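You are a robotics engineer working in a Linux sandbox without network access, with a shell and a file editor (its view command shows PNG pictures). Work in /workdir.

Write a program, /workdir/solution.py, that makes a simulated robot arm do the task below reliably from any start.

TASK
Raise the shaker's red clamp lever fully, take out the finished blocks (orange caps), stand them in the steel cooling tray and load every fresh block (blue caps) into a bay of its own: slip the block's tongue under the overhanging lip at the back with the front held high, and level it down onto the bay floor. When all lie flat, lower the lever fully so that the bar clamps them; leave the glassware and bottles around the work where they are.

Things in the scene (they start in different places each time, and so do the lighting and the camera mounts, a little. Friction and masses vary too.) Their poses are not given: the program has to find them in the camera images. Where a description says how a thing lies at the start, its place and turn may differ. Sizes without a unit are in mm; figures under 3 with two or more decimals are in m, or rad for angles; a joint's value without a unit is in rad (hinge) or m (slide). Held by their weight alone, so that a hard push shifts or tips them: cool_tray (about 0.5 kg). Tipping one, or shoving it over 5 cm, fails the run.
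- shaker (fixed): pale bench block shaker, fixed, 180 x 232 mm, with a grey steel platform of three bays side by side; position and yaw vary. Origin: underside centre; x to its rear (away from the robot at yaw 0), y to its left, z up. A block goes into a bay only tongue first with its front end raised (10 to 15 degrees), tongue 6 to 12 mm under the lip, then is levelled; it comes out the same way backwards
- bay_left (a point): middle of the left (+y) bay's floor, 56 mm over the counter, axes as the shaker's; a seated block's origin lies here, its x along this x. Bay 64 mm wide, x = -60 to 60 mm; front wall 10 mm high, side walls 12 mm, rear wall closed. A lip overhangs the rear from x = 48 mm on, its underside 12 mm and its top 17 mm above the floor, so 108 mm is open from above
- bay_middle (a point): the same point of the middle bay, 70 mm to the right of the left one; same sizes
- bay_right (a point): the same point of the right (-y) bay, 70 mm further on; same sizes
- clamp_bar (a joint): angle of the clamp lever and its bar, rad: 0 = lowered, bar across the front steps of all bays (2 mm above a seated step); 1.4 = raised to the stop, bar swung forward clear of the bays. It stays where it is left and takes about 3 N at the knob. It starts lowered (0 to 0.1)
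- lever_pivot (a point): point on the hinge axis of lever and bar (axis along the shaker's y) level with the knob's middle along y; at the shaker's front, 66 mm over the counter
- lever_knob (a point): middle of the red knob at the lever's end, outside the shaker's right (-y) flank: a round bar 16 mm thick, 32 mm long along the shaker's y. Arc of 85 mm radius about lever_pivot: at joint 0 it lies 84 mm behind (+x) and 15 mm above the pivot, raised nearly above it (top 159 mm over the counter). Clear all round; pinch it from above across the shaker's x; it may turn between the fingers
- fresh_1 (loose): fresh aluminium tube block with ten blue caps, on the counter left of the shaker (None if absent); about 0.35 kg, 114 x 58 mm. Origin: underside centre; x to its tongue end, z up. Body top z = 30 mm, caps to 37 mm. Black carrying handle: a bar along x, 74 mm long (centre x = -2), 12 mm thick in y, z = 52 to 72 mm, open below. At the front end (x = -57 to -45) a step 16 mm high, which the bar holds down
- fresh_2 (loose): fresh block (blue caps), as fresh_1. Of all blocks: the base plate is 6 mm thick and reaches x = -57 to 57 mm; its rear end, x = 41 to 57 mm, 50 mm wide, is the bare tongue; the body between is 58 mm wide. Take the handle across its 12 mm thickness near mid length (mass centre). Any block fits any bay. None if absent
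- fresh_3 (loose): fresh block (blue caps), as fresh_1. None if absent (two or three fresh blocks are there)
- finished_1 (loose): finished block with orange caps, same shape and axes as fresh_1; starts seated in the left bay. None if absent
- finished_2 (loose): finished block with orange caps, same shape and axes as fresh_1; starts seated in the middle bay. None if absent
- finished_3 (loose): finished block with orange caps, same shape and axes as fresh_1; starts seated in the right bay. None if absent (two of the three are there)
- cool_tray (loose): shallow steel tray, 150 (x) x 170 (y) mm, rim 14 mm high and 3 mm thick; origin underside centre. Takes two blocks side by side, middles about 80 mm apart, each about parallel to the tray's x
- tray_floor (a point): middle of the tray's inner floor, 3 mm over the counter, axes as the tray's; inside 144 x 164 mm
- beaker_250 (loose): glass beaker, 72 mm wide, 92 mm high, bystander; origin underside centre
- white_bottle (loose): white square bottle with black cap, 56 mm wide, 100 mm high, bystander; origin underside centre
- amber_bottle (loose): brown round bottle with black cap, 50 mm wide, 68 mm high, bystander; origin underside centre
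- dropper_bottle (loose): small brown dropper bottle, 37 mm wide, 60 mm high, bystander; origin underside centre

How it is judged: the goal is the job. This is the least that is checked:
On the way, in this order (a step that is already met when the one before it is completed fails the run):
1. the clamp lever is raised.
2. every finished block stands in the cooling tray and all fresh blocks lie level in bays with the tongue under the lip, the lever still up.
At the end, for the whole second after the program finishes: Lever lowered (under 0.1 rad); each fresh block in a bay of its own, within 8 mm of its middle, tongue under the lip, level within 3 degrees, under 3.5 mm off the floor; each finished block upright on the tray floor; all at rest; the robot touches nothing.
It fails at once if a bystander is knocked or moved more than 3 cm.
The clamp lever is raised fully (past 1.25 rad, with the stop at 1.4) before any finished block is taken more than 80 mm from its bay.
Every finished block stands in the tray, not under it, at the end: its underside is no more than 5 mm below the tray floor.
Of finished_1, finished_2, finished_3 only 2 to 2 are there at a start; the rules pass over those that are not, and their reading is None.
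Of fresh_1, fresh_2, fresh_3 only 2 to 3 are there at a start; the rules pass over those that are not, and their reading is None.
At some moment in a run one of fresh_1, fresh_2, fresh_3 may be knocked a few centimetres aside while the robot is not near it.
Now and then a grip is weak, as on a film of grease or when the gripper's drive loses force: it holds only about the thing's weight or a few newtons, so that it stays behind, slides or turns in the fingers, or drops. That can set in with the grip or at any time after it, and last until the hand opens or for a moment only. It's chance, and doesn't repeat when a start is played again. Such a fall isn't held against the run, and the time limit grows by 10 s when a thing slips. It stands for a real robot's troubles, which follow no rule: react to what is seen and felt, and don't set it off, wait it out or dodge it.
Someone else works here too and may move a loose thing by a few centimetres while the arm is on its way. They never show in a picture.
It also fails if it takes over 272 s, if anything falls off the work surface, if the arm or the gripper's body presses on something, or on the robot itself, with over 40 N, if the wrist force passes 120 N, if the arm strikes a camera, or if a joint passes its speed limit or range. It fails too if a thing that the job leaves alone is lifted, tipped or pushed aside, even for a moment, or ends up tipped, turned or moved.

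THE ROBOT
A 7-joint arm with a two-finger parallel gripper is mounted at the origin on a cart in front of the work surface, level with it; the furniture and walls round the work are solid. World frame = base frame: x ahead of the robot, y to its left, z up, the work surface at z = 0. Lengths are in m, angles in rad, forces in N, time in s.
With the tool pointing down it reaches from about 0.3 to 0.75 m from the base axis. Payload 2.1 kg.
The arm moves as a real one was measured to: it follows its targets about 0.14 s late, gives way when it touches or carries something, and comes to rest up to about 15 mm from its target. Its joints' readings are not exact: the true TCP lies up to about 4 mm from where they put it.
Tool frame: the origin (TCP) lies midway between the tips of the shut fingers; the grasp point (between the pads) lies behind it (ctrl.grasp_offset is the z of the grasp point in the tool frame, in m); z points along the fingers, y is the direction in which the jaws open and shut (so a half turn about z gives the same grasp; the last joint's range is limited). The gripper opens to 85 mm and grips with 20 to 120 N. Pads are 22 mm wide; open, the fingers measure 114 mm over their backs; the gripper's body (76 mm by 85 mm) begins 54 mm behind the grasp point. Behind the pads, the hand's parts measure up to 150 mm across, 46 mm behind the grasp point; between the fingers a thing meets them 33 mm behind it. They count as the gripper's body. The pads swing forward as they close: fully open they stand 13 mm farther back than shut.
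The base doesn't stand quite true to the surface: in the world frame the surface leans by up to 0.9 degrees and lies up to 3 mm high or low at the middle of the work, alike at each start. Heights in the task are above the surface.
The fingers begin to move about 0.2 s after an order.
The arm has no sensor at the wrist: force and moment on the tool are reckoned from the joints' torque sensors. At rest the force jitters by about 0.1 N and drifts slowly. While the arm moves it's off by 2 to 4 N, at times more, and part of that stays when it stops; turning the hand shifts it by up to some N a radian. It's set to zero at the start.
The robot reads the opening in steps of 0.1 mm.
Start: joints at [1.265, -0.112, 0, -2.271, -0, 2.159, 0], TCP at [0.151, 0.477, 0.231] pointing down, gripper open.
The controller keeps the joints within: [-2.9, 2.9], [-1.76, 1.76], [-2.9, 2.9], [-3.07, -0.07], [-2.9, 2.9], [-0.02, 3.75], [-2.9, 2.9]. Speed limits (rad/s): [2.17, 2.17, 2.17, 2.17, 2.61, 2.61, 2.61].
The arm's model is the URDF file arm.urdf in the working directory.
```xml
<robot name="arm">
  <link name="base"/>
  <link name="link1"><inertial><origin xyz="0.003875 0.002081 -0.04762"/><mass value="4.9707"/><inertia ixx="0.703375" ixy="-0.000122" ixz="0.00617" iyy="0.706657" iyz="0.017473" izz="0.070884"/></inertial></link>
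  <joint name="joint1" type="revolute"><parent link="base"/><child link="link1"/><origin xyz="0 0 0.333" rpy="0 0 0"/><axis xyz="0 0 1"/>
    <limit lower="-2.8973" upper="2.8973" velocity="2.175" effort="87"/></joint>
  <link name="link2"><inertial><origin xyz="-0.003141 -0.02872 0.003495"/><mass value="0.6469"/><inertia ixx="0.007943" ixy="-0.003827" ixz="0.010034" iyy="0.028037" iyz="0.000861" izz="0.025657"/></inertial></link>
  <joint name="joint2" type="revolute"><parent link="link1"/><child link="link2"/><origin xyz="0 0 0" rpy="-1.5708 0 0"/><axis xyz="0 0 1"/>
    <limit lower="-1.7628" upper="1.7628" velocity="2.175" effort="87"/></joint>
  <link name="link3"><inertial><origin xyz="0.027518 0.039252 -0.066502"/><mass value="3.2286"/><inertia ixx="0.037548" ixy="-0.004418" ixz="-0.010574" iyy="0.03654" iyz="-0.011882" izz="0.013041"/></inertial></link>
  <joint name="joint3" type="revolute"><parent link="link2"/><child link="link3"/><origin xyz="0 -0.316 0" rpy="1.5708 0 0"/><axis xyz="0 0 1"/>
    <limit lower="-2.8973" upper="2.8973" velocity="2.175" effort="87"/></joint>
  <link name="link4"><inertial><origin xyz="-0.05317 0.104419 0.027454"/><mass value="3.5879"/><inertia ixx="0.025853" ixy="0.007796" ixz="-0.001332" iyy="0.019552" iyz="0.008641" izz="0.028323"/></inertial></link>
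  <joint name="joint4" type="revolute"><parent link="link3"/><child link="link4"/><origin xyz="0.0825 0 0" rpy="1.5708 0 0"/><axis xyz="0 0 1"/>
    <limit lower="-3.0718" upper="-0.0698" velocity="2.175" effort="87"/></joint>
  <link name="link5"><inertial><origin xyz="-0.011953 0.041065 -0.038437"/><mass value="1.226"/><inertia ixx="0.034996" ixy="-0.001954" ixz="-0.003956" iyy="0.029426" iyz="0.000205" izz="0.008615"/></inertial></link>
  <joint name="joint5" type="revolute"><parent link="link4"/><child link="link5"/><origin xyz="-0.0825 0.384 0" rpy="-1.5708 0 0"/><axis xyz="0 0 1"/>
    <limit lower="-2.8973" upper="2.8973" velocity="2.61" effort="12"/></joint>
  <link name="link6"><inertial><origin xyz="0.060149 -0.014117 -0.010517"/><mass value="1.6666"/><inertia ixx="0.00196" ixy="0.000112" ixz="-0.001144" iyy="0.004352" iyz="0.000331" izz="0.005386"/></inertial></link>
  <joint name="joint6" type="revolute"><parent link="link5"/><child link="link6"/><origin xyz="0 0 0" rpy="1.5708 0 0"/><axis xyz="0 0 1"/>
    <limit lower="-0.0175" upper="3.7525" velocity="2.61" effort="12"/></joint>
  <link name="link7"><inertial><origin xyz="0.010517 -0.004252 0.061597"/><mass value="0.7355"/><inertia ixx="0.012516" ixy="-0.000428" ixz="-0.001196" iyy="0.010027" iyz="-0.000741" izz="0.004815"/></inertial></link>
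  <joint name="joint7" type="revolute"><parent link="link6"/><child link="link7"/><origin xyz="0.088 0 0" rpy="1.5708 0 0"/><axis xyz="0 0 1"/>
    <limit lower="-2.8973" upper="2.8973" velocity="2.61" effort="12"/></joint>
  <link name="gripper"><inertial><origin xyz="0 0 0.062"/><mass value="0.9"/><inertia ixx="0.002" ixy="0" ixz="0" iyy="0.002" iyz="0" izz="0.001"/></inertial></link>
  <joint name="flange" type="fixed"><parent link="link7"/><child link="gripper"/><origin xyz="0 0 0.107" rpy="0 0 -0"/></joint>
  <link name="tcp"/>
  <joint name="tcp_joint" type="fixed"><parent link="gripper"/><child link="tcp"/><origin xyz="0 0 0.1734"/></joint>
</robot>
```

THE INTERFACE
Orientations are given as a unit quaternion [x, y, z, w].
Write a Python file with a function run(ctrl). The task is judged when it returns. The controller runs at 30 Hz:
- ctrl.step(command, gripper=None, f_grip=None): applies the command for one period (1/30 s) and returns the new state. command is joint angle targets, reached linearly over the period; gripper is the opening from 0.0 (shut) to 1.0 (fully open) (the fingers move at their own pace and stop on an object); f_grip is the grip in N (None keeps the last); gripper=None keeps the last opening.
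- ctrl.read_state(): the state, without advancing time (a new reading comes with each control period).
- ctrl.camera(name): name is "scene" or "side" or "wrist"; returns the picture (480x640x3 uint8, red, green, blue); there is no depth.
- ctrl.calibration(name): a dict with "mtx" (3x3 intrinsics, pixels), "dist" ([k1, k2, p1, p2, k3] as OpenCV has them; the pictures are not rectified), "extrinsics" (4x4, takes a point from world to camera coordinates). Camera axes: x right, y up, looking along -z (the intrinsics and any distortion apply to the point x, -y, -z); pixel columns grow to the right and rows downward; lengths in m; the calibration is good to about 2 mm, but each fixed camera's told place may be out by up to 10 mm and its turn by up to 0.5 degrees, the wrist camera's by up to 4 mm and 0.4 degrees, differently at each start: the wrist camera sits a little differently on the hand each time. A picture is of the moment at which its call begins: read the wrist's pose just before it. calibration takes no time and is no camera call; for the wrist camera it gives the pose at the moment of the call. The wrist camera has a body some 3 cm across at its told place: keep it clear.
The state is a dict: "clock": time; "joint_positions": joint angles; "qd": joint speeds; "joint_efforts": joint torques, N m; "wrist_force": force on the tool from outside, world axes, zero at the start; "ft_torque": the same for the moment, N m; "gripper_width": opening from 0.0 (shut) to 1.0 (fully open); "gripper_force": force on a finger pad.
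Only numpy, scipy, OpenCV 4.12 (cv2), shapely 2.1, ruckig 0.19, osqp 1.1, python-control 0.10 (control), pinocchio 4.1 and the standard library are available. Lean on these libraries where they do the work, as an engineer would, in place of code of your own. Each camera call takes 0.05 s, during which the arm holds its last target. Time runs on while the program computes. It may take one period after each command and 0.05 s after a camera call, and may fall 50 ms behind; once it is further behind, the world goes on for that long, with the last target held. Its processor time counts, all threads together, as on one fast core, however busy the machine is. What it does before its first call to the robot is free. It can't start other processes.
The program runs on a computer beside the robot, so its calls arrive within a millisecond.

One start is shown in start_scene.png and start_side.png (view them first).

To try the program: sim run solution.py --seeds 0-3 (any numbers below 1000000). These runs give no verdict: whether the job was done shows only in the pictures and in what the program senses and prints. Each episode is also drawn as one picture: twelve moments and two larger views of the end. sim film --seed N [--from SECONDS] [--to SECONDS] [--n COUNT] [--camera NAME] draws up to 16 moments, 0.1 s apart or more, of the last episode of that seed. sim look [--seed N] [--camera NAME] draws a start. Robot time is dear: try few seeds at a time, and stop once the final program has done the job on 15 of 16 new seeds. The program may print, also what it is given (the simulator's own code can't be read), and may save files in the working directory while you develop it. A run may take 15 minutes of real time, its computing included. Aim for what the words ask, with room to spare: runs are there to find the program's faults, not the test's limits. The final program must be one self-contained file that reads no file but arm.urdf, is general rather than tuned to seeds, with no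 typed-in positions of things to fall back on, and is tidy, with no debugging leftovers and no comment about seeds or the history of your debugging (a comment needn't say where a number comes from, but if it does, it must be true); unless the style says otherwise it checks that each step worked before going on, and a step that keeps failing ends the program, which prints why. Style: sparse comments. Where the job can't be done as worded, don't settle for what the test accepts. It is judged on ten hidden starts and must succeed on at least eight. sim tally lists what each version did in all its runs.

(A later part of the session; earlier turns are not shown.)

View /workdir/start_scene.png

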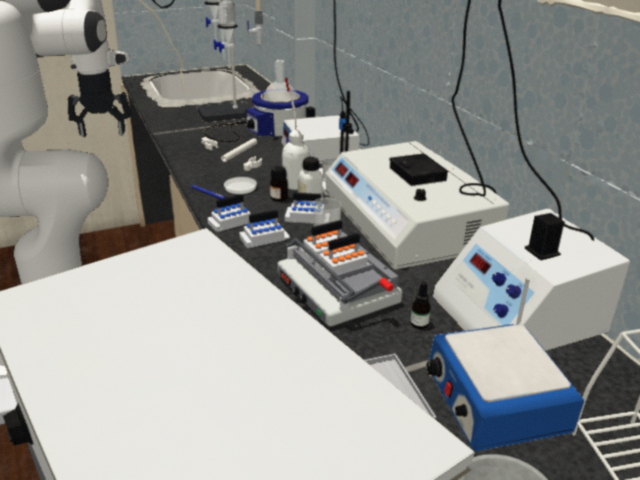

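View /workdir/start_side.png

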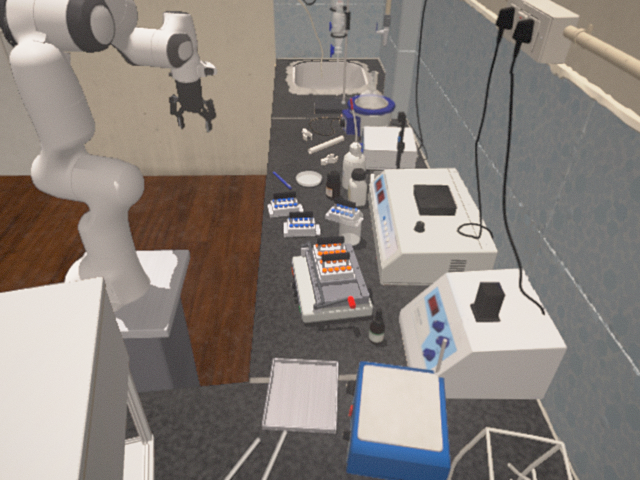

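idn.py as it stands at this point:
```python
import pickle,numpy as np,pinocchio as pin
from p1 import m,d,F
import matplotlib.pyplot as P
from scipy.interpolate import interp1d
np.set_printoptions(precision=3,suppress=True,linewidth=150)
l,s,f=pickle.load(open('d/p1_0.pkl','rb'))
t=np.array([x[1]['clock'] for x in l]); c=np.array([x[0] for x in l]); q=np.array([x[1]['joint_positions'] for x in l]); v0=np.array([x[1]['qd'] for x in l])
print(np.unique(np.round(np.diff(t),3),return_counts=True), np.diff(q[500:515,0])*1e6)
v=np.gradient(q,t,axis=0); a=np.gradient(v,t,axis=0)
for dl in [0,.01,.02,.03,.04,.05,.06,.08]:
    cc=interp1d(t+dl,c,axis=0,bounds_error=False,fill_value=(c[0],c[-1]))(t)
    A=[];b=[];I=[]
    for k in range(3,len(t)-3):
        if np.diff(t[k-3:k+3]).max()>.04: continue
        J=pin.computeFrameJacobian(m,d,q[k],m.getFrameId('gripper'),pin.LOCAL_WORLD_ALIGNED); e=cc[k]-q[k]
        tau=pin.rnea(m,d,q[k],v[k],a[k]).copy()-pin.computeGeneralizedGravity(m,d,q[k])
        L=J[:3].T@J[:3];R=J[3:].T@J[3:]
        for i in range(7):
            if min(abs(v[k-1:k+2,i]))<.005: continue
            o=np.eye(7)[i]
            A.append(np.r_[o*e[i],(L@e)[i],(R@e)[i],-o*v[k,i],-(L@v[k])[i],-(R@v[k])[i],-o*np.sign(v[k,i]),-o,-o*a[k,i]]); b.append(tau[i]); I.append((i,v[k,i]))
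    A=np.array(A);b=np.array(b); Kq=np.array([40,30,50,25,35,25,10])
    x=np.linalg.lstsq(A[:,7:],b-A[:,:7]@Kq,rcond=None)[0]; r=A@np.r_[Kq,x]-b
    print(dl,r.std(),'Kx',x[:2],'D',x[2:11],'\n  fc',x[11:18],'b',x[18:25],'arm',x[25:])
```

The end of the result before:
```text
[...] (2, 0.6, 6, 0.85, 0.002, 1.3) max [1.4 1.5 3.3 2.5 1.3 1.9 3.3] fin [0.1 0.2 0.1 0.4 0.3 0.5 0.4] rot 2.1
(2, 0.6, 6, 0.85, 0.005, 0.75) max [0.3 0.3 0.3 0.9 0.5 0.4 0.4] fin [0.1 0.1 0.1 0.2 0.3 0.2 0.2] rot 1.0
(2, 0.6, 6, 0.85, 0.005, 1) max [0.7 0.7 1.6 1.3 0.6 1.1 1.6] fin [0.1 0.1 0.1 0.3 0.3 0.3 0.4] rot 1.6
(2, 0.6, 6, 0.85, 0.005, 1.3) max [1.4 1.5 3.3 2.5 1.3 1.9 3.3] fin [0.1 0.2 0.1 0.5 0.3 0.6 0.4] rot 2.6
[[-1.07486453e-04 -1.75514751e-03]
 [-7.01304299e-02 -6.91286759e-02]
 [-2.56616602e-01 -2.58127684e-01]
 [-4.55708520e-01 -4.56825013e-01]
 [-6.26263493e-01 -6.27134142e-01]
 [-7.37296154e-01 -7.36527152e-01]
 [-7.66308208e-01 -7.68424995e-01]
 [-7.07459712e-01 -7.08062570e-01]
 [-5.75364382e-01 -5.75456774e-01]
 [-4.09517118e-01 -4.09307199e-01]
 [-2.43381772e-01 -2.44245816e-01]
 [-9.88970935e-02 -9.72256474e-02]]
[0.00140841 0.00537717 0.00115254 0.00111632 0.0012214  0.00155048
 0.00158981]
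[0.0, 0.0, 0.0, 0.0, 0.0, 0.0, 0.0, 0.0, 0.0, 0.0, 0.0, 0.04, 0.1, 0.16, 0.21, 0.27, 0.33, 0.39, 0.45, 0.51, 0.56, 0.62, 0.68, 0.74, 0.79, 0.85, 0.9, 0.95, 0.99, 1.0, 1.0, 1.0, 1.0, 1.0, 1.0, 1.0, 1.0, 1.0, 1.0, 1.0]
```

```bash
cd /workdir; cat > solution.py <<'E'
"""Swap the tube blocks of a clamp shaker, guided by the wrist camera.

Poses are 4x4 matrices in m and rad. The shaker frame is that of the middle bay's floor.
"""
from dataclasses import dataclass
from functools import cached_property
from itertools import product

import cv2
import numpy as np
import pinocchio as pin
from numpy.linalg import inv, norm
from scipy.optimize import least_squares
from scipy.sparse.csgraph import connected_components
from scipy.spatial.distance import cdist
from shapely import MultiPoint

cv2.setNumThreads(1)


class StepFailed(Exception):
    pass


def pose(x=0.0, y=0.0, z=0.0, yaw=0.0, pitch=0.0, roll=0.0):
    return pin.SE3(pin.rpy.rpyToMatrix(roll, pitch, yaw), np.array([x, y, z], float)).homogeneous


def nudge(p):
    return pin.SE3(pin.exp3(np.array(p[3:6], float)), np.array(p[:3], float)).homogeneous


def apply(T, points):
    return np.asarray(points) @ T[:3, :3].T + T[:3, 3]


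def yaw_of(T):
    return np.arctan2(T[1, 0], T[0, 0])


def tilt_of(T):
    return np.arccos(np.clip(T[2, 2], -1, 1))


def distance(A, B):
    return norm(A[:3, 3] - B[:3, 3])


def turn(A, B):
    return pin.log3(A[:3, :3].T @ B[:3, :3])


def grid(xs, ys, zs):
    return np.array(list(product(xs, ys, zs)), float)


DT = 1 / 30
DOWN = pose(roll=np.pi)
STROKE = 0.085

CAP_PITCH, CAP_ROW, CAP_RADIUS, CAP_TOP, CAP_BOTTOM = 0.016, 0.0175, 0.0065, 0.037, 0.033
BLOCK_MIDDLE, TONGUE_TIP, BLOCK_WEIGHT = -0.002, 0.057, 3.4
BLOCK_BASE = grid([-0.057, 0.057], [-0.029, 0.029], [0])
BLOCK_BODY = grid([-0.045, 0.041], [-0.029, 0.029], [CAP_TOP])
BLOCK_DECK = grid(np.linspace(-0.042, 0.038, 11), np.linspace(-0.026, 0.026, 7), [0.030])
HANDLE = grid([-0.039, 0.035], [-0.006, 0.006], [0.052, 0.072])
HANDLE_SPINE = grid(np.linspace(-0.034, 0.030, 9), [-0.002, 0.002], [0.060, 0.070])
HANDLE_GRASP = pose(BLOCK_MIDDLE, 0, 0.046) @ DOWN
HANDLE_OPENING, HANDLE_FORCE = 0.034, 100

BAYS = (-0.070, 0.0, 0.070)
BAY_HEIGHT = 0.056
LIP_SCREWS = grid([0.060], BAYS, [0.018])
ENTRY_TILT, ENTRY_X, ENTRY_Z = np.radians(12), 0.0425, 0.0015

PIVOT = np.array([-0.070, -0.1385, 0.010])
LEVER_RADIUS, LEVER_REST, LEVER_STOP = 0.085, np.arctan2(15, 84), 1.4
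RAISED_LEVER = grid([-0.078, -0.060], [-0.155, -0.115], [0.103])
KNOB_OPENING, KNOB_FORCE = 0.040, 20

TRAY_HALF, TRAY_RIM, TRAY_FLOOR, TRAY_SLOT = np.array([0.075, 0.085]), 0.014, 0.003, 0.040
OVER_BOTTLES, OVER_BAYS = 0.120, 0.098


class Arm:
    """Cartesian moves that cancel the lag and friction of the arm's impedance controller."""

    K_JOINT = np.array([40, 30, 50, 25, 35, 25, 10.0])
    D_JOINT = np.array([5, 6.3, 6.5, 5.3, 3, 2, 1.0])
    K_TASK = np.repeat([390, 22.0], 3)
    D_TASK = np.repeat([35, 2.8], 3)
    FRICTION = np.array([0.87, 1.42, 0.45, 0.88, 0.97, 0.43, 0.51])
    BIAS = np.array([-0.39, -1.27, 0.28, 0.48, 0, 0, 0])
    ROTOR_INERTIA = 0.1
    MAX_JOINT_SPEED = 1.6

    def __init__(self, ctrl):
        self.ctrl = ctrl
        self.model = pin.buildModelFromUrdf("arm.urdf")
        self.model.gravity = pin.Motion.Zero()
        self.data = self.model.createData()
        self.tcp_id = self.model.getFrameId("tcp")
        self.flange_id = self.model.getFrameId("gripper")
        self.state = ctrl.read_state()
        self.ref = np.array(self.state["joint_positions"])
        self.integral = np.zeros(7)
        self.opening, self.force = STROKE, HANDLE_FORCE
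        self.carrying, self.load = False, 0.0

    def fk(self, q):
        pin.framesForwardKinematics(self.model, self.data, np.asarray(q))
        return self.data.oMf[self.tcp_id].homogeneous

    def jacobian(self, q, frame):
        return pin.computeFrameJacobian(self.model, self.data, q, frame, pin.LOCAL_WORLD_ALIGNED)

    def ik(self, T, q):
        """Joint 3 is held at zero, which keeps the elbow up."""
        for _ in range(20):
            at = self.fk(q)
            error = np.r_[T[:3, 3] - at[:3, 3], at[:3, :3] @ turn(at, T), -q[2]]
            if norm(error) < 1e-6:
                break
            q = q + np.linalg.solve(np.vstack([self.jacobian(q, self.tcp_id), np.eye(7)[2]]), error)
        margin = np.minimum(q - self.model.lowerPositionLimit, self.model.upperPositionLimit - q)
        if norm(error) > 1e-4 or margin.min() < 0.06:
            raise StepFailed("a pose is out of reach")
        return q

    @property
    def tcp(self):
        return self.fk(self.state["joint_positions"])

    @property
    def width(self):
        return self.state["gripper_width"] * STROKE

    def servo(self, q_next, v_now, v_next, a_next):
        q = np.asarray(self.state["joint_positions"])
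        J = self.jacobian(q, self.flange_id)
        K = np.diag(self.K_JOINT) + J.T * self.K_TASK @ J
        D = np.diag(self.D_JOINT) + J.T * self.D_TASK @ J
        error = self.ref - q
        self.integral = np.clip(self.integral + 6 * DT * K @ error, -self.FRICTION, self.FRICTION)
        self.load += 0.25 * (BLOCK_WEIGHT * self.carrying - self.load)
        torque = (pin.rnea(self.model, self.data, q_next, v_next, a_next) + self.ROTOR_INERTIA * a_next
                  + D @ (v_next + 0.3 * (v_now - self.state["qd"]))
                  + 0.85 * self.FRICTION * np.clip(v_next / 0.01 + error / 0.003, -1, 1)
                  + self.BIAS + self.integral + self.load * J[2])
        command = q_next + error + np.linalg.solve(K, torque)
        self.state = self.ctrl.step(command, self.opening / STROKE, self.force)

    def hold(self, seconds):
        for _ in range(round(seconds / DT)):
            self.servo(self.ref, *np.zeros((3, 7)))

    def settle(self):
        for _ in range(12):
            self.hold(DT)
            if distance(self.tcp, self.fk(self.ref)) < 0.0006 and np.abs(self.state["qd"]).max() < 0.012:
                return

    def plan(self, waypoints, speed, blend, stretch=1.0):
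        """Joint path through minimum-jerk legs, each overlapping the one before by `blend`."""
        poses = [self.fk(self.ref), *waypoints]
        legs, end, previous = [], 0.0, 0.0
        for A, B in zip(poses, poses[1:]):
            length, spin = distance(A, B), turn(A, B)
            time = stretch * max(0.3, length / speed, 2 * length ** 0.5, 1.3 * norm(spin) ** 0.5)
            start = end - blend * min(time, previous)
            legs.append((start, time, B[:3, 3] - A[:3, 3], spin))
            end, previous = start + time, time
        path = [self.ref] * 2
        for t in np.arange(DT, end + DT, DT):
            T = poses[0].copy()
            for start, time, shift, spin in legs:
                u = min(max((t - start) / time, 0), 1)
                u = u ** 3 * (10 - 15 * u + 6 * u * u)
                T[:3, 3] += u * shift
                T[:3, :3] = T[:3, :3] @ pin.exp3(u * spin)
            path.append(self.ik(T, path[-1]))
        path = np.array(path + path[-1:] * 3)
        excess = np.abs(np.diff(path, axis=0)).max() / DT / self.MAX_JOINT_SPEED
        if excess <= 1:
            return path
        if stretch > 4:
            raise StepFailed("a path runs through a singularity")
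        return self.plan(waypoints, speed, blend, stretch * excess * 1.05)

    def move(self, *waypoints, speed=0.25, blend=0.4, max_force=25):
        """Raises StepFailed, standing still, on a collision or if a carried block is lost."""
        path = self.plan(waypoints, speed, blend)
        v = np.gradient(path, DT, axis=0)
        a = np.gradient(v, DT, axis=0)
        self.hold(DT)
        force = np.array(self.state["wrist_force"])
        for k in range(len(path) - 2):
            q_next, v_next, a_next = (x[k + 1:k + 3].mean(0) for x in (path, v, a))
            self.servo(q_next, v[k], v_next, a_next)
            self.ref = path[k + 1]
            if norm(self.state["wrist_force"] - force) > max_force:
                self.halt("the hand ran into something")
            if self.carrying and self.width < 0.006:
                self.carrying = False
                self.halt("the block slipped out of the fingers")
        self.settle()

    def halt(self, why):
        q = self.state["joint_positions"] + 0.06 * np.asarray(self.state["qd"])
        self.ref = self.ik(self.fk(q), q)
        self.integral[:] = 0
        self.hold(0.4)
        raise StepFailed(why)

    def grip(self, thickness, force):
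        self.opening, self.force = 0.0, force
        self.hold(0.7)
        if abs(self.width - thickness) > 0.004:
            raise StepFailed(f"the fingers closed to {1e3 * self.width:.0f} mm, not {1e3 * thickness:.0f}")

    def release(self, opening):
        self.opening, self.carrying = opening, False
        for _ in range(45):
            self.hold(DT)
            if self.width > opening - 0.003:
                return
        raise StepFailed("the fingers don't open")


class View:
    """A wrist picture with the hand's pose at that moment. Camera axes are OpenCV's."""

    def __init__(self, image, tcp, mount, lens):
        self.image, self.tcp, self.mount, self.lens = image, tcp, mount, lens
        self.outlines = {}

    @property
    def camera(self):
        return self.tcp @ self.mount

    @cached_property
    def value(self):
        r, g, b = cv2.split(self.image)
        return cv2.max(cv2.max(r, g), b)

    @cached_property
    def log_value(self):
        return np.log(self.value.astype(np.float32) + 5)

    def project(self, points):
        matrix, (k1, k2, p1, p2, k3) = self.lens
        p = apply(inv(self.camera), points)
        x, y = (p[..., i] / np.maximum(p[..., 2], 0.01) for i in (0, 1))
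        r2 = np.minimum(x * x + y * y, 2)
        radial = 1 + r2 * (k1 + r2 * (k2 + r2 * k3)) + 2 * (p1 * y + p2 * x)
        return np.stack([x * radial + p2 * r2, y * radial + p1 * r2], -1) @ matrix[:2, :2].T + matrix[:2, 2]

    def rays(self, pixels):
        if not len(pixels):
            return np.zeros((0, 3))
        xy = cv2.undistortPoints(np.array(pixels, float).reshape(-1, 1, 2), *self.lens)[:, 0]
        return np.c_[xy, np.ones(len(xy))]

    def sample(self, points, layer=None):
        """Log brightness at world points, NaN outside the picture."""
        pixels = self.project(points).astype(np.float32)
        values = cv2.remap(self.log_value if layer is None else layer, pixels.reshape(len(pixels), -1, 2),
                           None, cv2.INTER_LINEAR, borderValue=np.nan)
        return values.reshape(pixels.shape[:-1])

    def plan_view(self, frame, half, cell, layer=None):
        """The frame's xy plane, 2 * half + 1 cells square, with x down the rows."""
        axis = np.arange(-half, half + 1) * cell
        return self.sample(apply(frame, np.stack(np.broadcast_arrays(axis[:, None], axis, 0.0), -1)), layer)

    def hull(self, points):
        return cv2.convexHull(self.project(points).astype(np.float32))

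    def chroma(self, colour):
        """Above 1 on things of that colour, in light and shadow alike."""
        r, g, b = (c.astype(np.float32) for c in cv2.split(self.image))
        if colour == "blue":
            strength, hue = (b - r) / (b + 10) / 0.38, g > r + 0.15 * (b - r)
        elif colour == "orange":
            strength, hue = (r - b) / (r + 10) / 0.42, (g > b + 0.25 * (r - b)) & (r > 70)
        else:
            strength, hue = (r - g) / (r + 10) / 0.45, (g < b + 0.12 * (r - b)) & (r > 50)
        return strength * cv2.dilate((hue & (strength > 1.35)).astype(np.uint8), np.ones((3, 3), np.uint8))

    def outline(self, colour):
        """Rays to the caps' outlines, except where the black handle or a finger cuts them."""
        if colour not in self.outlines:
            mask = cv2.resize(cv2.convertScaleAbs(np.maximum(self.chroma(colour), 0), alpha=100), None, fx=2, fy=2) > 100
            contours = cv2.findContours(mask.astype(np.uint8), cv2.RETR_EXTERNAL, cv2.CHAIN_APPROX_NONE)[0]
            points = np.vstack([np.zeros((0, 2), int)] + [c[::3, 0] for c in contours if 30 < len(c) < 1500])
            dark = cv2.erode(self.value, np.ones((5, 5), np.uint8)) < 42
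            points = points[~dark[points[:, 1] // 2, points[:, 0] // 2]]
            self.outlines[colour] = self.rays((points - 0.5) / 2)
        return self.outlines[colour]

    def cap_rows(self, colour):
        """Rays to the two end caps of each complete row of five."""
        depth = cv2.distanceTransform((self.chroma(colour) > 1).astype(np.uint8), cv2.DIST_L2, 5)
        depth = cv2.GaussianBlur(depth, (5, 5), 1)
        peaks = (depth >= cv2.dilate(depth, np.ones((11, 11), np.uint8))) & (depth > 3.5) & (depth < 22)
        centres = cv2.connectedComponentsWithStats(cv2.dilate(peaks.astype(np.uint8), np.ones((5, 5))))[3][1:]
        if len(centres) < 5:
            return
        radii = 1 + depth[tuple(np.round(centres[:, ::-1]).astype(int).T)]
        count, labels = connected_components(cdist(centres, centres) < 3.4 * np.minimum.outer(radii, radii))
        for row in (centres[labels == i] for i in range(count)):
            if len(row) == 5:
                _, spread, axes = np.linalg.svd(row - row.mean(0))
                if spread[1] < 0.08 * spread[0]:
                    yield self.rays(row[np.argsort(row @ axes[0])[[0, -1]]])


@dataclass(eq=False)
class Block:
    colour: str
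    pose: np.ndarray
    support: float = 0.0


def cap_errors(camera_in_block, rays):
    """By how many mm each ray misses the rim of its nearest cap, and where it crosses the caps."""
    origin, d = camera_in_block[:3, 3], rays @ camera_in_block[:3, :3].T
    slope = d[:, :2] / d[:, 2:]
    top = origin[:2] + slope * (CAP_TOP - origin[2])
    run = slope * (CAP_BOTTOM - CAP_TOP)
    middle = top + run / 2
    index = np.clip(np.round((middle[:, 0] - BLOCK_MIDDLE) / CAP_PITCH), -2, 2)
    offset = np.stack([BLOCK_MIDDLE + index * CAP_PITCH, np.copysign(CAP_ROW, middle[:, 1])], 1) - top
    along = np.clip((offset * run).sum(1) / ((run * run).sum(1) + 1e-12), 0, 1)
    return 1e3 * (norm(offset - along[:, None] * run, axis=1) - CAP_RADIUS), middle


def rays_on_block(view, colour, T):
    rays = view.outline(colour)
    at = cap_errors(inv(T) @ view.camera, rays)[1]
    return rays[(np.abs(at) < [0.060, 0.036]).all(1)]


def fit_block(view, colour, guess, freedom=(0.02, 0.02, 0.02, 0.1, 0.1, 0.3)):
    """The block near `guess`, or None if the cap pattern isn't there."""
    rays = rays_on_block(view, colour, guess)
    if len(rays) < 80:
        return None
    camera, p = inv(guess) @ view.camera, np.zeros(6)
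    for scale, used in ((2.0, rays[::3]), (0.4, rays)):
        p = least_squares(lambda p: np.r_[cap_errors(inv(nudge(p)) @ camera, used)[0], 0.3 * p / freedom], p,
                          loss="cauchy", f_scale=scale, x_scale=freedom, ftol=1e-3, max_nfev=15).x
    errors, at = cap_errors(inv(nudge(p)) @ camera, rays)
    good = np.abs(errors) < 0.7
    front_cap_seen = (at[good, 0] < BLOCK_MIDDLE - 1.5 * CAP_PITCH).sum() > 10
    if good.mean() < 0.7 or not front_cap_seen:
        return None
    return Block(colour, guess @ nudge(p), np.exp(-(errors / 0.5) ** 2).sum())


def handle_contrast(view, T):
    """How much darker the handle of a block at T looks than its deck, on a log scale."""
    hull = view.hull(apply(T, HANDLE))
    deck = apply(T, BLOCK_DECK)
    deck = deck[[cv2.pointPolygonTest(hull, tuple(p), False) < 0 for p in view.project(deck)]]
    bright, dark = (v[np.isfinite(v)] for v in (view.sample(deck), view.sample(apply(T, HANDLE_SPINE))))
    return bright.mean() - dark.mean() if min(len(bright), len(dark)) > 12 else 0.0


def best_of(blocks):
    return max(filter(None, blocks), key=lambda b: b.support, default=None)


def distinct(blocks):
    kept = []
    for block in sorted(blocks, key=lambda b: -b.support):
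        if all(distance(block.pose, other.pose) > 0.045 for other in kept):
            kept.append(block)
    return kept


def find_blocks(view, colour):
    """Blocks showing a whole row of caps. The tongue is taken to be the end away from the robot."""
    found = []
    for ends in view.cap_rows(colour):
        d = ends @ view.camera[:3, :3].T
        d /= -d[:, 2:]
        front, rear = sorted(view.camera[:3, 3] + d * 4 * CAP_PITCH / norm(d[1] - d[0]), key=lambda p: p[0])
        row = pose(*(front + rear) / 2, yaw=np.arctan2(rear[1] - front[1], rear[0] - front[0]))
        if not -0.03 < row[2, 3] < 0.2:
            continue
        sides = [pose(-BLOCK_MIDDLE, y, -(CAP_TOP + CAP_BOTTOM) / 2) for y in (-CAP_ROW, CAP_ROW)]
        for pitch, roll in ((0, 0), (0, 0.4), (0, -0.4), (0.3, 0), (-0.3, 0)):
            guess = max((row @ pose(pitch=pitch, roll=roll) @ s for s in sides), key=lambda T: handle_contrast(view, T))
            block = fit_block(view, colour, guess)
            if block and handle_contrast(view, block.pose) > 1.1:
                found.append(block)
                break
    return distinct(found)


def refine_mount(views, blocks):
    """Bundle adjustment of the camera's mount and the blocks' poses; updates both in place."""
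    for scale in (2.0, 0.3):
        seen = [(v, i, rays_on_block(v, b.colour, b.pose)[::2]) for v in views for i, b in enumerate(blocks)]

        def residuals(p):
            p = p.reshape(-1, 6)
            to_block = [inv(b.pose @ nudge(step)) for b, step in zip(blocks, p[1:])]
            errors = [cap_errors(to_block[i] @ v.camera @ nudge(p[0]), rays)[0] for v, i, rays in seen]
            return np.concatenate(errors + [p[0] / 0.02])

        fit = least_squares(residuals, np.zeros(6 + 6 * len(blocks)), loss="cauchy", f_scale=scale,
                            x_scale=np.tile(np.repeat([0.002, 0.01], 3), 1 + len(blocks)), ftol=1e-4, max_nfev=25)
        for view in views:
            view.mount = view.mount @ nudge(fit.x)
        for block, step in zip(blocks, fit.x.reshape(-1, 6)[1:]):
            block.pose = block.pose @ nudge(step)
    if np.median(np.abs(fit.fun)) > 0.4:
        raise StepFailed("the views of the shaker don't agree")
    return views[0].mount


def align_to_screws(views, shaker):
    """Corrects the shaker's place and yaw by the dark screw heads on its lip."""
    cell, half = 0.00025, 34
    r = np.hypot(*np.mgrid[-18:19, -18:19]) * cell
    head = np.clip((r - 0.003) / 0.0005, -1, 1).astype(np.float32)
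    expected, seen = [], []
    for view, screw in product(views, LIP_SCREWS):
        patch = view.plan_view(shaker @ pose(*screw), half, cell)
        if np.isfinite(patch).all():
            _, match, _, (col, row) = cv2.minMaxLoc(cv2.matchTemplate(patch, head, cv2.TM_CCOEFF_NORMED))
            if match > 0.75:
                expected.append(screw)
                seen.append(screw[:2] + (np.array([row, col]) + len(head) // 2 - half) * cell)
    if len({screw[1] for screw in expected}) < 2:
        raise StepFailed("the screws on the shaker's lip aren't visible")
    x, y, yaw = least_squares(lambda p: 1e3 * (apply(pose(p[0], p[1], yaw=p[2]), expected)[:, :2] - seen).ravel(),
                              np.zeros(3), loss="soft_l1", f_scale=0.3, x_scale=0.001).x
    return shaker @ pose(x, y, yaw=yaw)


def knob_at(angle):
    return PIVOT + LEVER_RADIUS * np.array([np.cos(angle + LEVER_REST), 0, np.sin(angle + LEVER_REST)])


def lever_angle(views, shaker):
    angles = np.arange(-0.15, LEVER_STOP + 0.15, 0.005)
    arc = apply(shaker, [knob_at(a) for a in angles])
    misses = []
    for view in views:
        _, _, stats, centres = cv2.connectedComponentsWithStats((view.chroma("red") > 1).astype(np.uint8))
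        inside = (stats[:, :2] > 0).all(1) & (stats[:, :2] + stats[:, 2:4] < view.value.shape[::-1]).all(1)
        knobs = centres[inside & (stats[:, cv2.CC_STAT_AREA] > 400)]
        if len(knobs) and (miss := cdist(view.project(arc), knobs).min(1)).min() < 8:
            misses.append(miss ** 2)
    if not misses:
        raise StepFailed("the lever's knob isn't visible")
    return angles[np.argmin(np.sum(misses, axis=0))]


def match_tray(view, guess, reach, yaws, cell, layer):
    """Best place of a bright rectangle of the tray's size, and the share of its outline seen there."""
    nx, ny = np.round(TRAY_HALF / cell).astype(int)
    half = round((reach + norm(TRAY_HALF)) / cell)
    plan = view.plan_view(guess @ pose(z=TRAY_RIM), half, cell, layer)
    gap = max(1, round(0.0015 / cell))
    near = np.hypot(*np.mgrid[-half:half + 1, -half:half + 1]) * cell <= reach
    best = (-1.0, guess)
    for yaw in yaws:
        turned = cv2.warpAffine(plan, cv2.getRotationMatrix2D((half, half), -np.degrees(yaw), 1), plan.shape,
                                borderValue=np.nan)
        score = 0
        for axis, offset, side in ((0, nx, (2 * ny + 1, 1)), (1, ny, (1, 2 * nx + 1))):
            rise = np.roll(turned, -gap, axis) - np.roll(turned, gap, axis)
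            edge = cv2.blur(np.tanh(cv2.patchNaNs(rise, 0) / 0.5), side)
            score = score + (np.roll(edge, offset, axis) - np.roll(edge, -offset, axis)) / 4
        _, top, _, (col, row) = cv2.minMaxLoc(score * near)
        if top > best[0]:
            best = (top, guess @ pose(yaw=yaw) @ pose((row - half) * cell, (col - half) * cell))
    return best


def find_tray(view, guess, reach, swing, held=None):
    layer = view.log_value.copy()
    if held:
        outline = view.hull(apply(held.pose, np.vstack([BLOCK_BASE, BLOCK_BODY, HANDLE])))
        cv2.fillConvexPoly(layer, outline.astype(np.int32), np.nan)
    _, rough = match_tray(view, guess, reach, np.arange(-swing, swing + 0.01, 0.05), 0.0025, layer)
    score, tray = match_tray(view, rough, 0.006, np.linspace(-0.03, 0.03, 7), 0.001, layer)
    if score < 0.3:
        raise StepFailed("the cooling tray isn't visible")
    return tray


def tongue_at(bay, x, z, tilt):
    """Pose of a block with its front raised by `tilt` and its tongue's lower edge at (x, z) in the bay."""
    return bay @ pose(x, 0, z, pitch=tilt) @ pose(-TONGUE_TIP)


def footprint(*point_sets):
    return MultiPoint(np.vstack(point_sets)[:, :2]).convex_hull


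class Job:
    SWEEP = [pose(0.52, y, 0.27, pitch=0.2) @ DOWN for y in (0.3, 0.0, -0.3)]
    TRAVEL_HEIGHT = 0.185

    def __init__(self, ctrl):
        self.ctrl = ctrl
        self.arm = Arm(ctrl)
        told = ctrl.calibration("wrist")
        self.lens = np.array(told["mtx"], float), np.array(told["dist"], float)
        self.mount = inv(self.arm.tcp) @ inv(told["extrinsics"]) @ DOWN
        self.shaker = self.tray = None
        self.lever = 0.0
        self.blocks = []
        self.expected = {"orange": 2, "blue": 2}
        self.grasp = HANDLE_GRASP

    @property
    def counter(self):
        return self.shaker @ pose(z=-BAY_HEIGHT)

    def look(self):
        tcp = self.arm.fk(self.ctrl.read_state()["joint_positions"])
        return View(self.ctrl.camera("wrist"), tcp, self.mount, self.lens)

    def travel(self, target):
        """Moves the empty hand to `target` over everything on the bench."""
        ends = (self.arm.tcp, target)
        far = norm((ends[0] - ends[1])[:2, 3]) > 0.05
        self.arm.move(*[pose(z=self.TRAVEL_HEIGHT - T[2, 3]) @ T for T in ends
                        if far and T[2, 3] < self.TRAVEL_HEIGHT - 0.005], target)

    def look_from(self, target):
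        self.travel(target)
        return self.look()

    def let_go(self):
        self.arm.release(max(self.arm.opening, HANDLE_OPENING))
        if self.arm.tcp[2, 3] < self.TRAVEL_HEIGHT:
            self.arm.move(self.arm.tcp @ pose(z=-0.045), max_force=35)

    def attempt(self, what, step, tries):
        for _ in range(tries):
            try:
                return step()
            except StepFailed as failure:
                why = failure
                print(f"{self.arm.state['clock']:.0f} s, {what}: {why}")
                self.let_go()
        raise StepFailed(f"{what} failed {tries} times, the last time because {why}")

    # Finding things

    def locate_shaker(self):
        for spot in sorted(self.SWEEP, key=lambda T: abs(T[1, 3])):
            if finished := find_blocks(self.look_from(spot), "orange"):
                break
        else:
            raise StepFailed("no finished block is visible")
        centre = pose(*np.mean([b.pose[:3, 3] for b in finished], axis=0), yaw=yaw_of(finished[0].pose))
        views = [self.look_from(centre @ spot @ DOWN) for spot in (
            pose(0.02, 0.05, 0.16, yaw=1.2), pose(0.06, -0.02, 0.17, pitch=0.4),
            pose(0.05, -0.02, 0.13), pose(0.02, -0.11, 0.16, yaw=-np.pi / 2))]
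        finished = distinct(b for view in views[1:3] for b in find_blocks(view, "orange"))
        if len(finished) != self.expected["orange"]:
            raise StepFailed(f"{len(finished)} finished blocks are visible")
        mount = refine_mount(views, finished)
        right, left = sorted((b.pose for b in finished), key=lambda T: T[1, 3])
        span = left[:3, 3] - right[:3, 3]
        between = pose(*(left[:3, 3] + right[:3, 3]) / 2, yaw=(yaw_of(left) + yaw_of(right)) / 2,
                       pitch=-(left[2, 0] + right[2, 0]) / 2, roll=span[2] / norm(span))
        # Two neighbours can sit in either pair of bays: the knob shows which.
        for y in ((0.0,) if norm(span) > 1.5 * BAYS[2] else (BAYS[0] / 2, BAYS[2] / 2)):
            try:
                self.shaker = align_to_screws(views, between @ pose(y=y))
                self.lever = lever_angle(views, self.shaker)
            except StepFailed:
                continue
            self.mount = mount
            return
        raise StepFailed("the shaker's lip and knob aren't where its blocks suggest")

    def survey(self, extra_views=()):
        spots = [self.counter @ pose(x, y, z, yaw=-yaw_of(self.shaker), pitch=0.2) @ DOWN for x, y, z in [(0.0, 0.0, 0.25)]]
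        spots = [self.SWEEP[0], spots[0], self.SWEEP[2]]
        order = (0, 1, 2) if self.arm.tcp[1, 3] > self.shaker[1, 3] else (2, 1, 0)
        views = {i: self.look_from(spots[i]) for i in order}
        below = apply(inv(self.counter), views[2].camera[:3, 3])
        self.tray = find_tray(views[2], self.counter @ pose(*below[:2], yaw=-yaw_of(self.shaker)), 0.16, 0.7)
        self.blocks = distinct(b for view in (*views.values(), *extra_views) for colour in self.expected
                               for b in find_blocks(view, colour))
        for colour, expected in self.expected.items():
            count = sum(b.colour == colour for b in self.blocks)
            if count < expected:
                raise StepFailed(f"only {count} of {expected} {colour} blocks are visible")
            self.expected[colour] = count

    def bay_under(self, block):
        """The y of the bay that the block lies in or on, or None."""
        x, y, z = (inv(self.shaker) @ block.pose)[:3, 3]
        return min(BAYS, key=lambda bay: abs(bay - y)) if abs(x) < 0.1 and abs(y) < 0.12 and z > -0.02 else None

    def seated(self, block):
        bay = self.bay_under(block)
        if bay is None:
            return False
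        T = inv(self.shaker @ pose(y=bay)) @ block.pose
        return (np.abs(T[:3, 3]) < [0.005, 0.005, 0.003]).all() and tilt_of(T) < 0.045

    def stored(self, block):
        T = inv(self.tray @ pose(z=TRAY_FLOOR)) @ block.pose
        corners = apply(T, BLOCK_BASE)[:, :2]
        in_own_half = (np.abs(corners) < TRAY_HALF - 0.002).all() and (corners[:, 1] * np.sign(T[1, 3]) > 0).all()
        return in_own_half and abs(T[2, 3]) < 0.007 and tilt_of(T) < 0.08

    def done(self, block):
        return self.seated(block) if block.colour == "blue" else self.stored(block)

    # The lever

    def hand_at_knob(self, angle, dx=0.0, dz=-0.019):
        return self.shaker @ pose(*(knob_at(angle) + [dx, 0, dz]), yaw=-np.pi / 2) @ DOWN

    def check_lever(self):
        view = self.look_from(self.hand_at_knob(self.lever, dx=0.045, dz=0.06))
        self.lever = lever_angle([view], self.shaker)

    def swing_lever(self, goal):
        self.arm.opening = KNOB_OPENING
        self.check_lever()
        self.arm.move(self.hand_at_knob(self.lever, dz=0.03), self.hand_at_knob(self.lever), speed=0.08, max_force=15)
        self.arm.grip(0.016, KNOB_FORCE)
        beyond = goal + np.copysign(0.05, goal - LEVER_STOP / 2)
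        arc = [self.hand_at_knob(a) for a in np.linspace(self.lever, beyond, 13)[1:]]
        self.arm.move(*arc, speed=0.015, blend=0.75, max_force=30)
        self.arm.release(KNOB_OPENING)
        self.lever = goal
        self.arm.move(self.hand_at_knob(goal, dz=0.025))
        self.check_lever()
        if abs(np.clip(self.lever, 0, LEVER_STOP) - goal) > 0.06:
            raise StepFailed(f"the lever stands at {self.lever:.2f} rad")

    # The blocks

    def inspect(self, block):
        """Hovers over the block and measures it again, since it may have been moved."""
        for height in (0.075, 0.12):
            level = pose(*block.pose[:3, 3], yaw=yaw_of(block.pose))
            view = self.look_from(level @ pose(height / 2.5, 0, height) @ HANDLE_GRASP)
            seen = min(find_blocks(view, block.colour), key=lambda b: distance(b.pose, block.pose), default=None)
            if seen and distance(seen.pose, block.pose) < 0.055:
                block.pose = seen.pose
                return
        raise StepFailed("a block is no longer where it was seen")

    def take_hold(self, block):
        self.arm.move(block.pose @ pose(z=0.038) @ HANDLE_GRASP, max_force=15)
        seen = fit_block(self.look(), block.colour, block.pose)
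        if not seen or distance(seen.pose, block.pose) > 0.006:
            raise StepFailed("the block moved as the hand came near")
        block.pose = seen.pose
        self.arm.move(block.pose @ HANDLE_GRASP, speed=0.05, max_force=12)
        self.arm.grip(0.012, HANDLE_FORCE)
        self.grasp = HANDLE_GRASP
        self.measure_grasp(block)
        self.arm.carrying = True

    def measure_grasp(self, block):
        """Measures how the block sits in the fingers, which let it slide and turn only in their plane."""
        view = self.look()
        held = view.tcp @ inv(self.grasp)
        freedom = (0.02, 0.002, 0.02, 0.003, 0.3, 0.01)
        seen = fit_block(view, block.colour, held, freedom)
        if not seen or distance(seen.pose, held) > 0.003:
            seen = best_of([seen] + [
                fit_block(view, block.colour, view.tcp @ pose(x, 0, z, pitch=pitch) @ inv(HANDLE_GRASP), freedom)
                for x, z, pitch in product((-0.01, 0, 0.01), (0, 0.014), (-0.3, 0, 0.3))])
        if not seen:
            raise StepFailed("the block isn't in the fingers")
        block.pose, self.grasp = seen.pose, inv(seen.pose) @ view.tcp
        return view

    def carry(self, *block_poses, **options):
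        self.arm.move(*[T @ self.grasp for T in block_poses], **options)

    def guide(self, block, target, speed=0.025, tolerance=0.002):
        """A careful move of the held block, checked by the camera and corrected once."""
        for _ in range(2):
            self.carry(target, speed=speed, max_force=18)
            self.measure_grasp(block)
            if distance(block.pose, target) < tolerance and norm(turn(block.pose, target)) < 0.035:
                return
        raise StepFailed("the block doesn't follow the hand")

    def work_loose(self, block):
        """Frees the block's tongue from under the lip, or else just lifts it off its support."""
        y = self.bay_under(block)
        tip = apply(inv(self.shaker) @ block.pose, [TONGUE_TIP, 0, 0])
        if y is not None and tip[2] < 0.008 and tip[0] > ENTRY_X - 0.01:
            bay = self.shaker @ pose(y=y)
            self.guide(block, tongue_at(bay, min(tip[0], TONGUE_TIP), ENTRY_Z, ENTRY_TILT))
            self.guide(block, tongue_at(bay, ENTRY_X, ENTRY_Z + 0.001, ENTRY_TILT))
        else:
            self.guide(block, pose(z=0.012) @ block.pose, tolerance=0.004)

    def transfer(self, block, route, height):
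        """Lifts the block and carries it to above the route's last pose, clear of what lies between."""
        route = [block.pose, *route]
        obstacles = [apply(self.shaker, RAISED_LEVER)]
        obstacles += [apply(b.pose, part) for b in self.blocks if b is not block for part in (HANDLE, BLOCK_BODY)]
        to_counter = inv(self.counter)
        for (A, B), points in product(zip(route, route[1:]), obstacles):
            if footprint(apply(A, BLOCK_BASE), apply(B, BLOCK_BASE)).distance(footprint(points)) < 0.005:
                height = max(height, apply(to_counter, points)[:, 2].max() + 0.02)
        self.carry(*[pose(z=max(0, height - apply(to_counter @ T, BLOCK_BASE)[:, 2].min())) @ T for T in route],
                   speed=0.18, blend=0.3)

    def tray_slot(self, block):
        others = [(inv(self.tray) @ b.pose)[:2, 3] for b in self.blocks if b is not block]
        taken = [y for x, y in others if (np.abs([x, y]) < TRAY_HALF + 0.02).all()]
        return self.tray @ pose(0, -np.copysign(TRAY_SLOT, taken[0] if taken else 1), TRAY_FLOOR)

    def follow_tray(self, block):
        """Looks at the held block and the tray; returns how far the tray has moved."""
        tray = find_tray(self.measure_grasp(block), self.tray, 0.06, 0.25, held=block)
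        for other in self.blocks:
            if other is not block and self.stored(other):
                other.pose = tray @ inv(self.tray) @ other.pose
        moved, self.tray = distance(tray, self.tray), tray
        return moved

    def store(self, block):
        y = self.bay_under(block)
        behind_lever = [] if y is None else [self.shaker @ pose(0.015, y), self.shaker @ pose(0.015, PIVOT[1] - 0.06)]
        self.transfer(block, [*behind_lever, self.tray], OVER_BAYS)
        self.follow_tray(block)
        for _ in range(3):
            slot = self.tray_slot(block)
            self.carry(pose(z=OVER_BAYS - 0.01) @ slot, pose(z=TRAY_RIM + 0.01) @ slot, speed=0.1, max_force=15)
            if self.follow_tray(block) < 0.006:
                break
        else:
            raise StepFailed("the tray keeps moving")
        slot = self.tray_slot(block)
        self.carry(pose(z=TRAY_RIM) @ slot, pose(z=-0.003) @ slot, speed=0.03, blend=0.5, max_force=18)

    def load(self, block):
        taken = [self.bay_under(b) for b in self.blocks if b is not block]
        free = [y for y in BAYS if y not in taken]
        waiting = sum(b.colour == "blue" and not self.seated(b) for b in self.blocks)
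        y = self.bay_under(block)
        if y not in free:
            # The farthest bay needed comes first, so that no block is carried over another.
            y = free[-waiting:][0]
        bay = self.shaker @ pose(y=y)
        entry = tongue_at(bay, ENTRY_X, ENTRY_Z, ENTRY_TILT)
        if distance(block.pose, entry) > 0.004:
            self.transfer(block, [entry], OVER_BOTTLES)
            self.measure_grasp(block)
            self.guide(block, tongue_at(bay, ENTRY_X, 0.024, ENTRY_TILT), speed=0.07)
        self.guide(block, entry)
        self.guide(block, tongue_at(bay, TONGUE_TIP - 0.0005, ENTRY_Z, ENTRY_TILT), speed=0.02)
        self.guide(block, tongue_at(bay, TONGUE_TIP, -0.001, 0), speed=0.015, tolerance=0.003)

    def handle(self, block):
        self.arm.opening = HANDLE_OPENING
        self.inspect(block)
        if self.done(block):
            return
        self.take_hold(block)
        self.work_loose(block)
        (self.load if block.colour == "blue" else self.store)(block)
        block.pose = self.arm.tcp @ inv(self.grasp)
        self.let_go()
        self.inspect(block)
        if not self.done(block):
            raise StepFailed("a block didn't come to rest in its place")

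    def exchange_blocks(self):
        """Works from a fresh survey, so that it can resume after any mishap, and ends with one."""
        for _ in range(3):
            self.survey()
            pending = [b for b in self.blocks if not self.done(b)]
            if not pending:
                return
            pending.sort(key=lambda b: (b.colour == "blue", self.seated(b), self.bay_under(b) is None, b.pose[1, 3]))
            for block in pending:
                self.handle(block)
        raise StepFailed("blocks keep turning up out of place")

    def run(self):
        self.attempt("finding the shaker", self.locate_shaker, 2)
        self.attempt("raising the lever", lambda: self.swing_lever(LEVER_STOP), 4)
        self.attempt("exchanging the blocks", self.exchange_blocks, 7)
        self.attempt("lowering the lever", lambda: self.swing_lever(0.0), 4)


def run(ctrl):
    try:
        Job(ctrl).run()
    except StepFailed as failure:
        print(f"Stopped: {failure}.")
    else:
        print("Done: finished blocks in the tray, fresh blocks seated, lever lowered.")
E
cat > tv.py <<'E'
import pickle,time
from solution import *
np.set_printoptions(precision=1,suppress=True,linewidth=150)
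l,S,f=pickle.load(open('d/p1_0.pkl','rb'))
c=S[0][2]; X=inv(S[0][1])@inv(c['extrinsics'])@DOWN; lens=(np.array(c['mtx']),np.array(c['dist']))
V=[View(s[3],s[1],X,lens) for s in S]
sh=lambda T:np.r_[T[:3,3]*1e3,np.degrees(pin.rpy.matrixToRpy(T[:3,:3]))]
fin=find_blocks(V[4],'orange'); t=time.time(); X2=refine_mount(V[4:8],fin); print(time.time()-t,sh(inv(X)@X2))
for i,v in enumerate(V):
    v.mount=X2
    for c in ('blue','orange'):
        t=time.time(); B=find_blocks(v,c); t=time.time()-t
        for b in B: print(i,c,sh(b.pose),round(b.support),round(handle_contrast(v,b.pose),2),round(t,3))
s=align_to_screws(V[4:8],min(fin,key=lambda b:b.pose[1,3]).pose); print(sh(s))
for v in V[3:]:
    try: print(lever_angle([v],s))
    except StepFailed as e: print(e)
for v in V[9:]:
    t=time.time(); print(sh(find_tray(v,s@pose(-.05,-.3,-.056,yaw=.13),.16,.7)),time.time()-t)
E
OMP_NUM_THREADS=1 python3 tv.py
```

```text
0.359264612197876 [-3.  -3.3  0.7  0.1  0.4 -0.4]
0 blue [439.1 276.4   1.2   0.7  -2.  -11.2] 236 1.46 0.147
0 blue [549.7 375.7   1.6   0.4  -0.8  -1.3] 168 1.57 0.147
0 blue [515.2 174.5  -0.8   0.8  -0.6  -7.1] 166 1.61 0.147
1 blue [515.1 174.6   0.    0.3  -1.8  -7.4] 257 1.55 0.17
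1 blue [436.9 277.    1.4   0.5   0.9 -11.2] 203 1.64 0.17
1 blue [550.5 377.7   1.    1.6  -2.2  -1.9] 110 1.56 0.17
2 blue [438.9 277.1   2.5   2.   -1.7 -11.2] 335 1.27 0.11
2 blue [514.6 174.4   0.8   0.6  -0.4  -7.2] 240 1.61 0.11
2 blue [549.1 375.6   3.4   0.7  -0.5  -1.3] 177 1.61 0.11
3 blue [511.6 177.8  -0.4   0.6  -0.4  -7.6] 118 1.59 0.066
3 orange [563.4 -36.3  52.8   0.9  -0.5  -7.5] 241 1.63 0.127
3 orange [573.7  33.2  53.7   0.7  -0.5  -7.6] 202 1.68 0.127
4 blue [511.4 176.7   1.2   0.7  -0.4  -7.7] 168 1.76 0.056
4 orange [562.7 -36.9  54.4   0.7  -0.1  -7.5] 325 1.68 0.095
4 orange [573.   32.4  55.2   0.6  -0.1  -7.6] 267 1.74 0.095
5 blue [509.9 175.3   0.7  -2.2   1.1  -6.7] 126 1.82 0.072
5 orange [562.5 -37.1  54.9   0.7  -0.3  -7.5] 311 1.73 0.067
5 orange [573.3  33.1  55.9   1.8  -0.6  -7.9] 194 1.68 0.067
6 orange [572.7  32.3  55.5   0.7  -0.1  -7.5] 340 1.72 0.103
6 orange [562.7 -37.5  54.3   0.3  -0.2  -7.4] 196 1.55 0.103
7 blue [510.1 176.9   2.8   0.7   0.7  -7.1] 165 1.66 0.066
7 orange [562.4 -36.8  55.9   1.   -0.2  -7.5] 333 1.56 0.094
7 orange [572.8  32.3  56.8   0.7  -0.6  -7.6] 276 1.69 0.094
8 orange [561.8 -36.9  55.1   0.6   0.1  -7.6] 240 1.13 0.127
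8 orange [571.7  32.5  56.5   1.    0.2  -7.5] 209 1.63 0.127
[562.3 -37.7  54.9   0.8   0.1  -7.5]
0.040000000000000174
0.06000000000000019
the lever's knob isn't visible
the lever's knob isn't visible
0.06000000000000019
0.05000000000000018
0.0650000000000002
the lever's knob isn't visible
[ 490.5 -322.2   -4.9    0.8   -0.    -1.8] 0.12569665908813477
[ 490.4 -322.7   -4.9    0.8   -0.    -1.8] 0.10357117652893066
```

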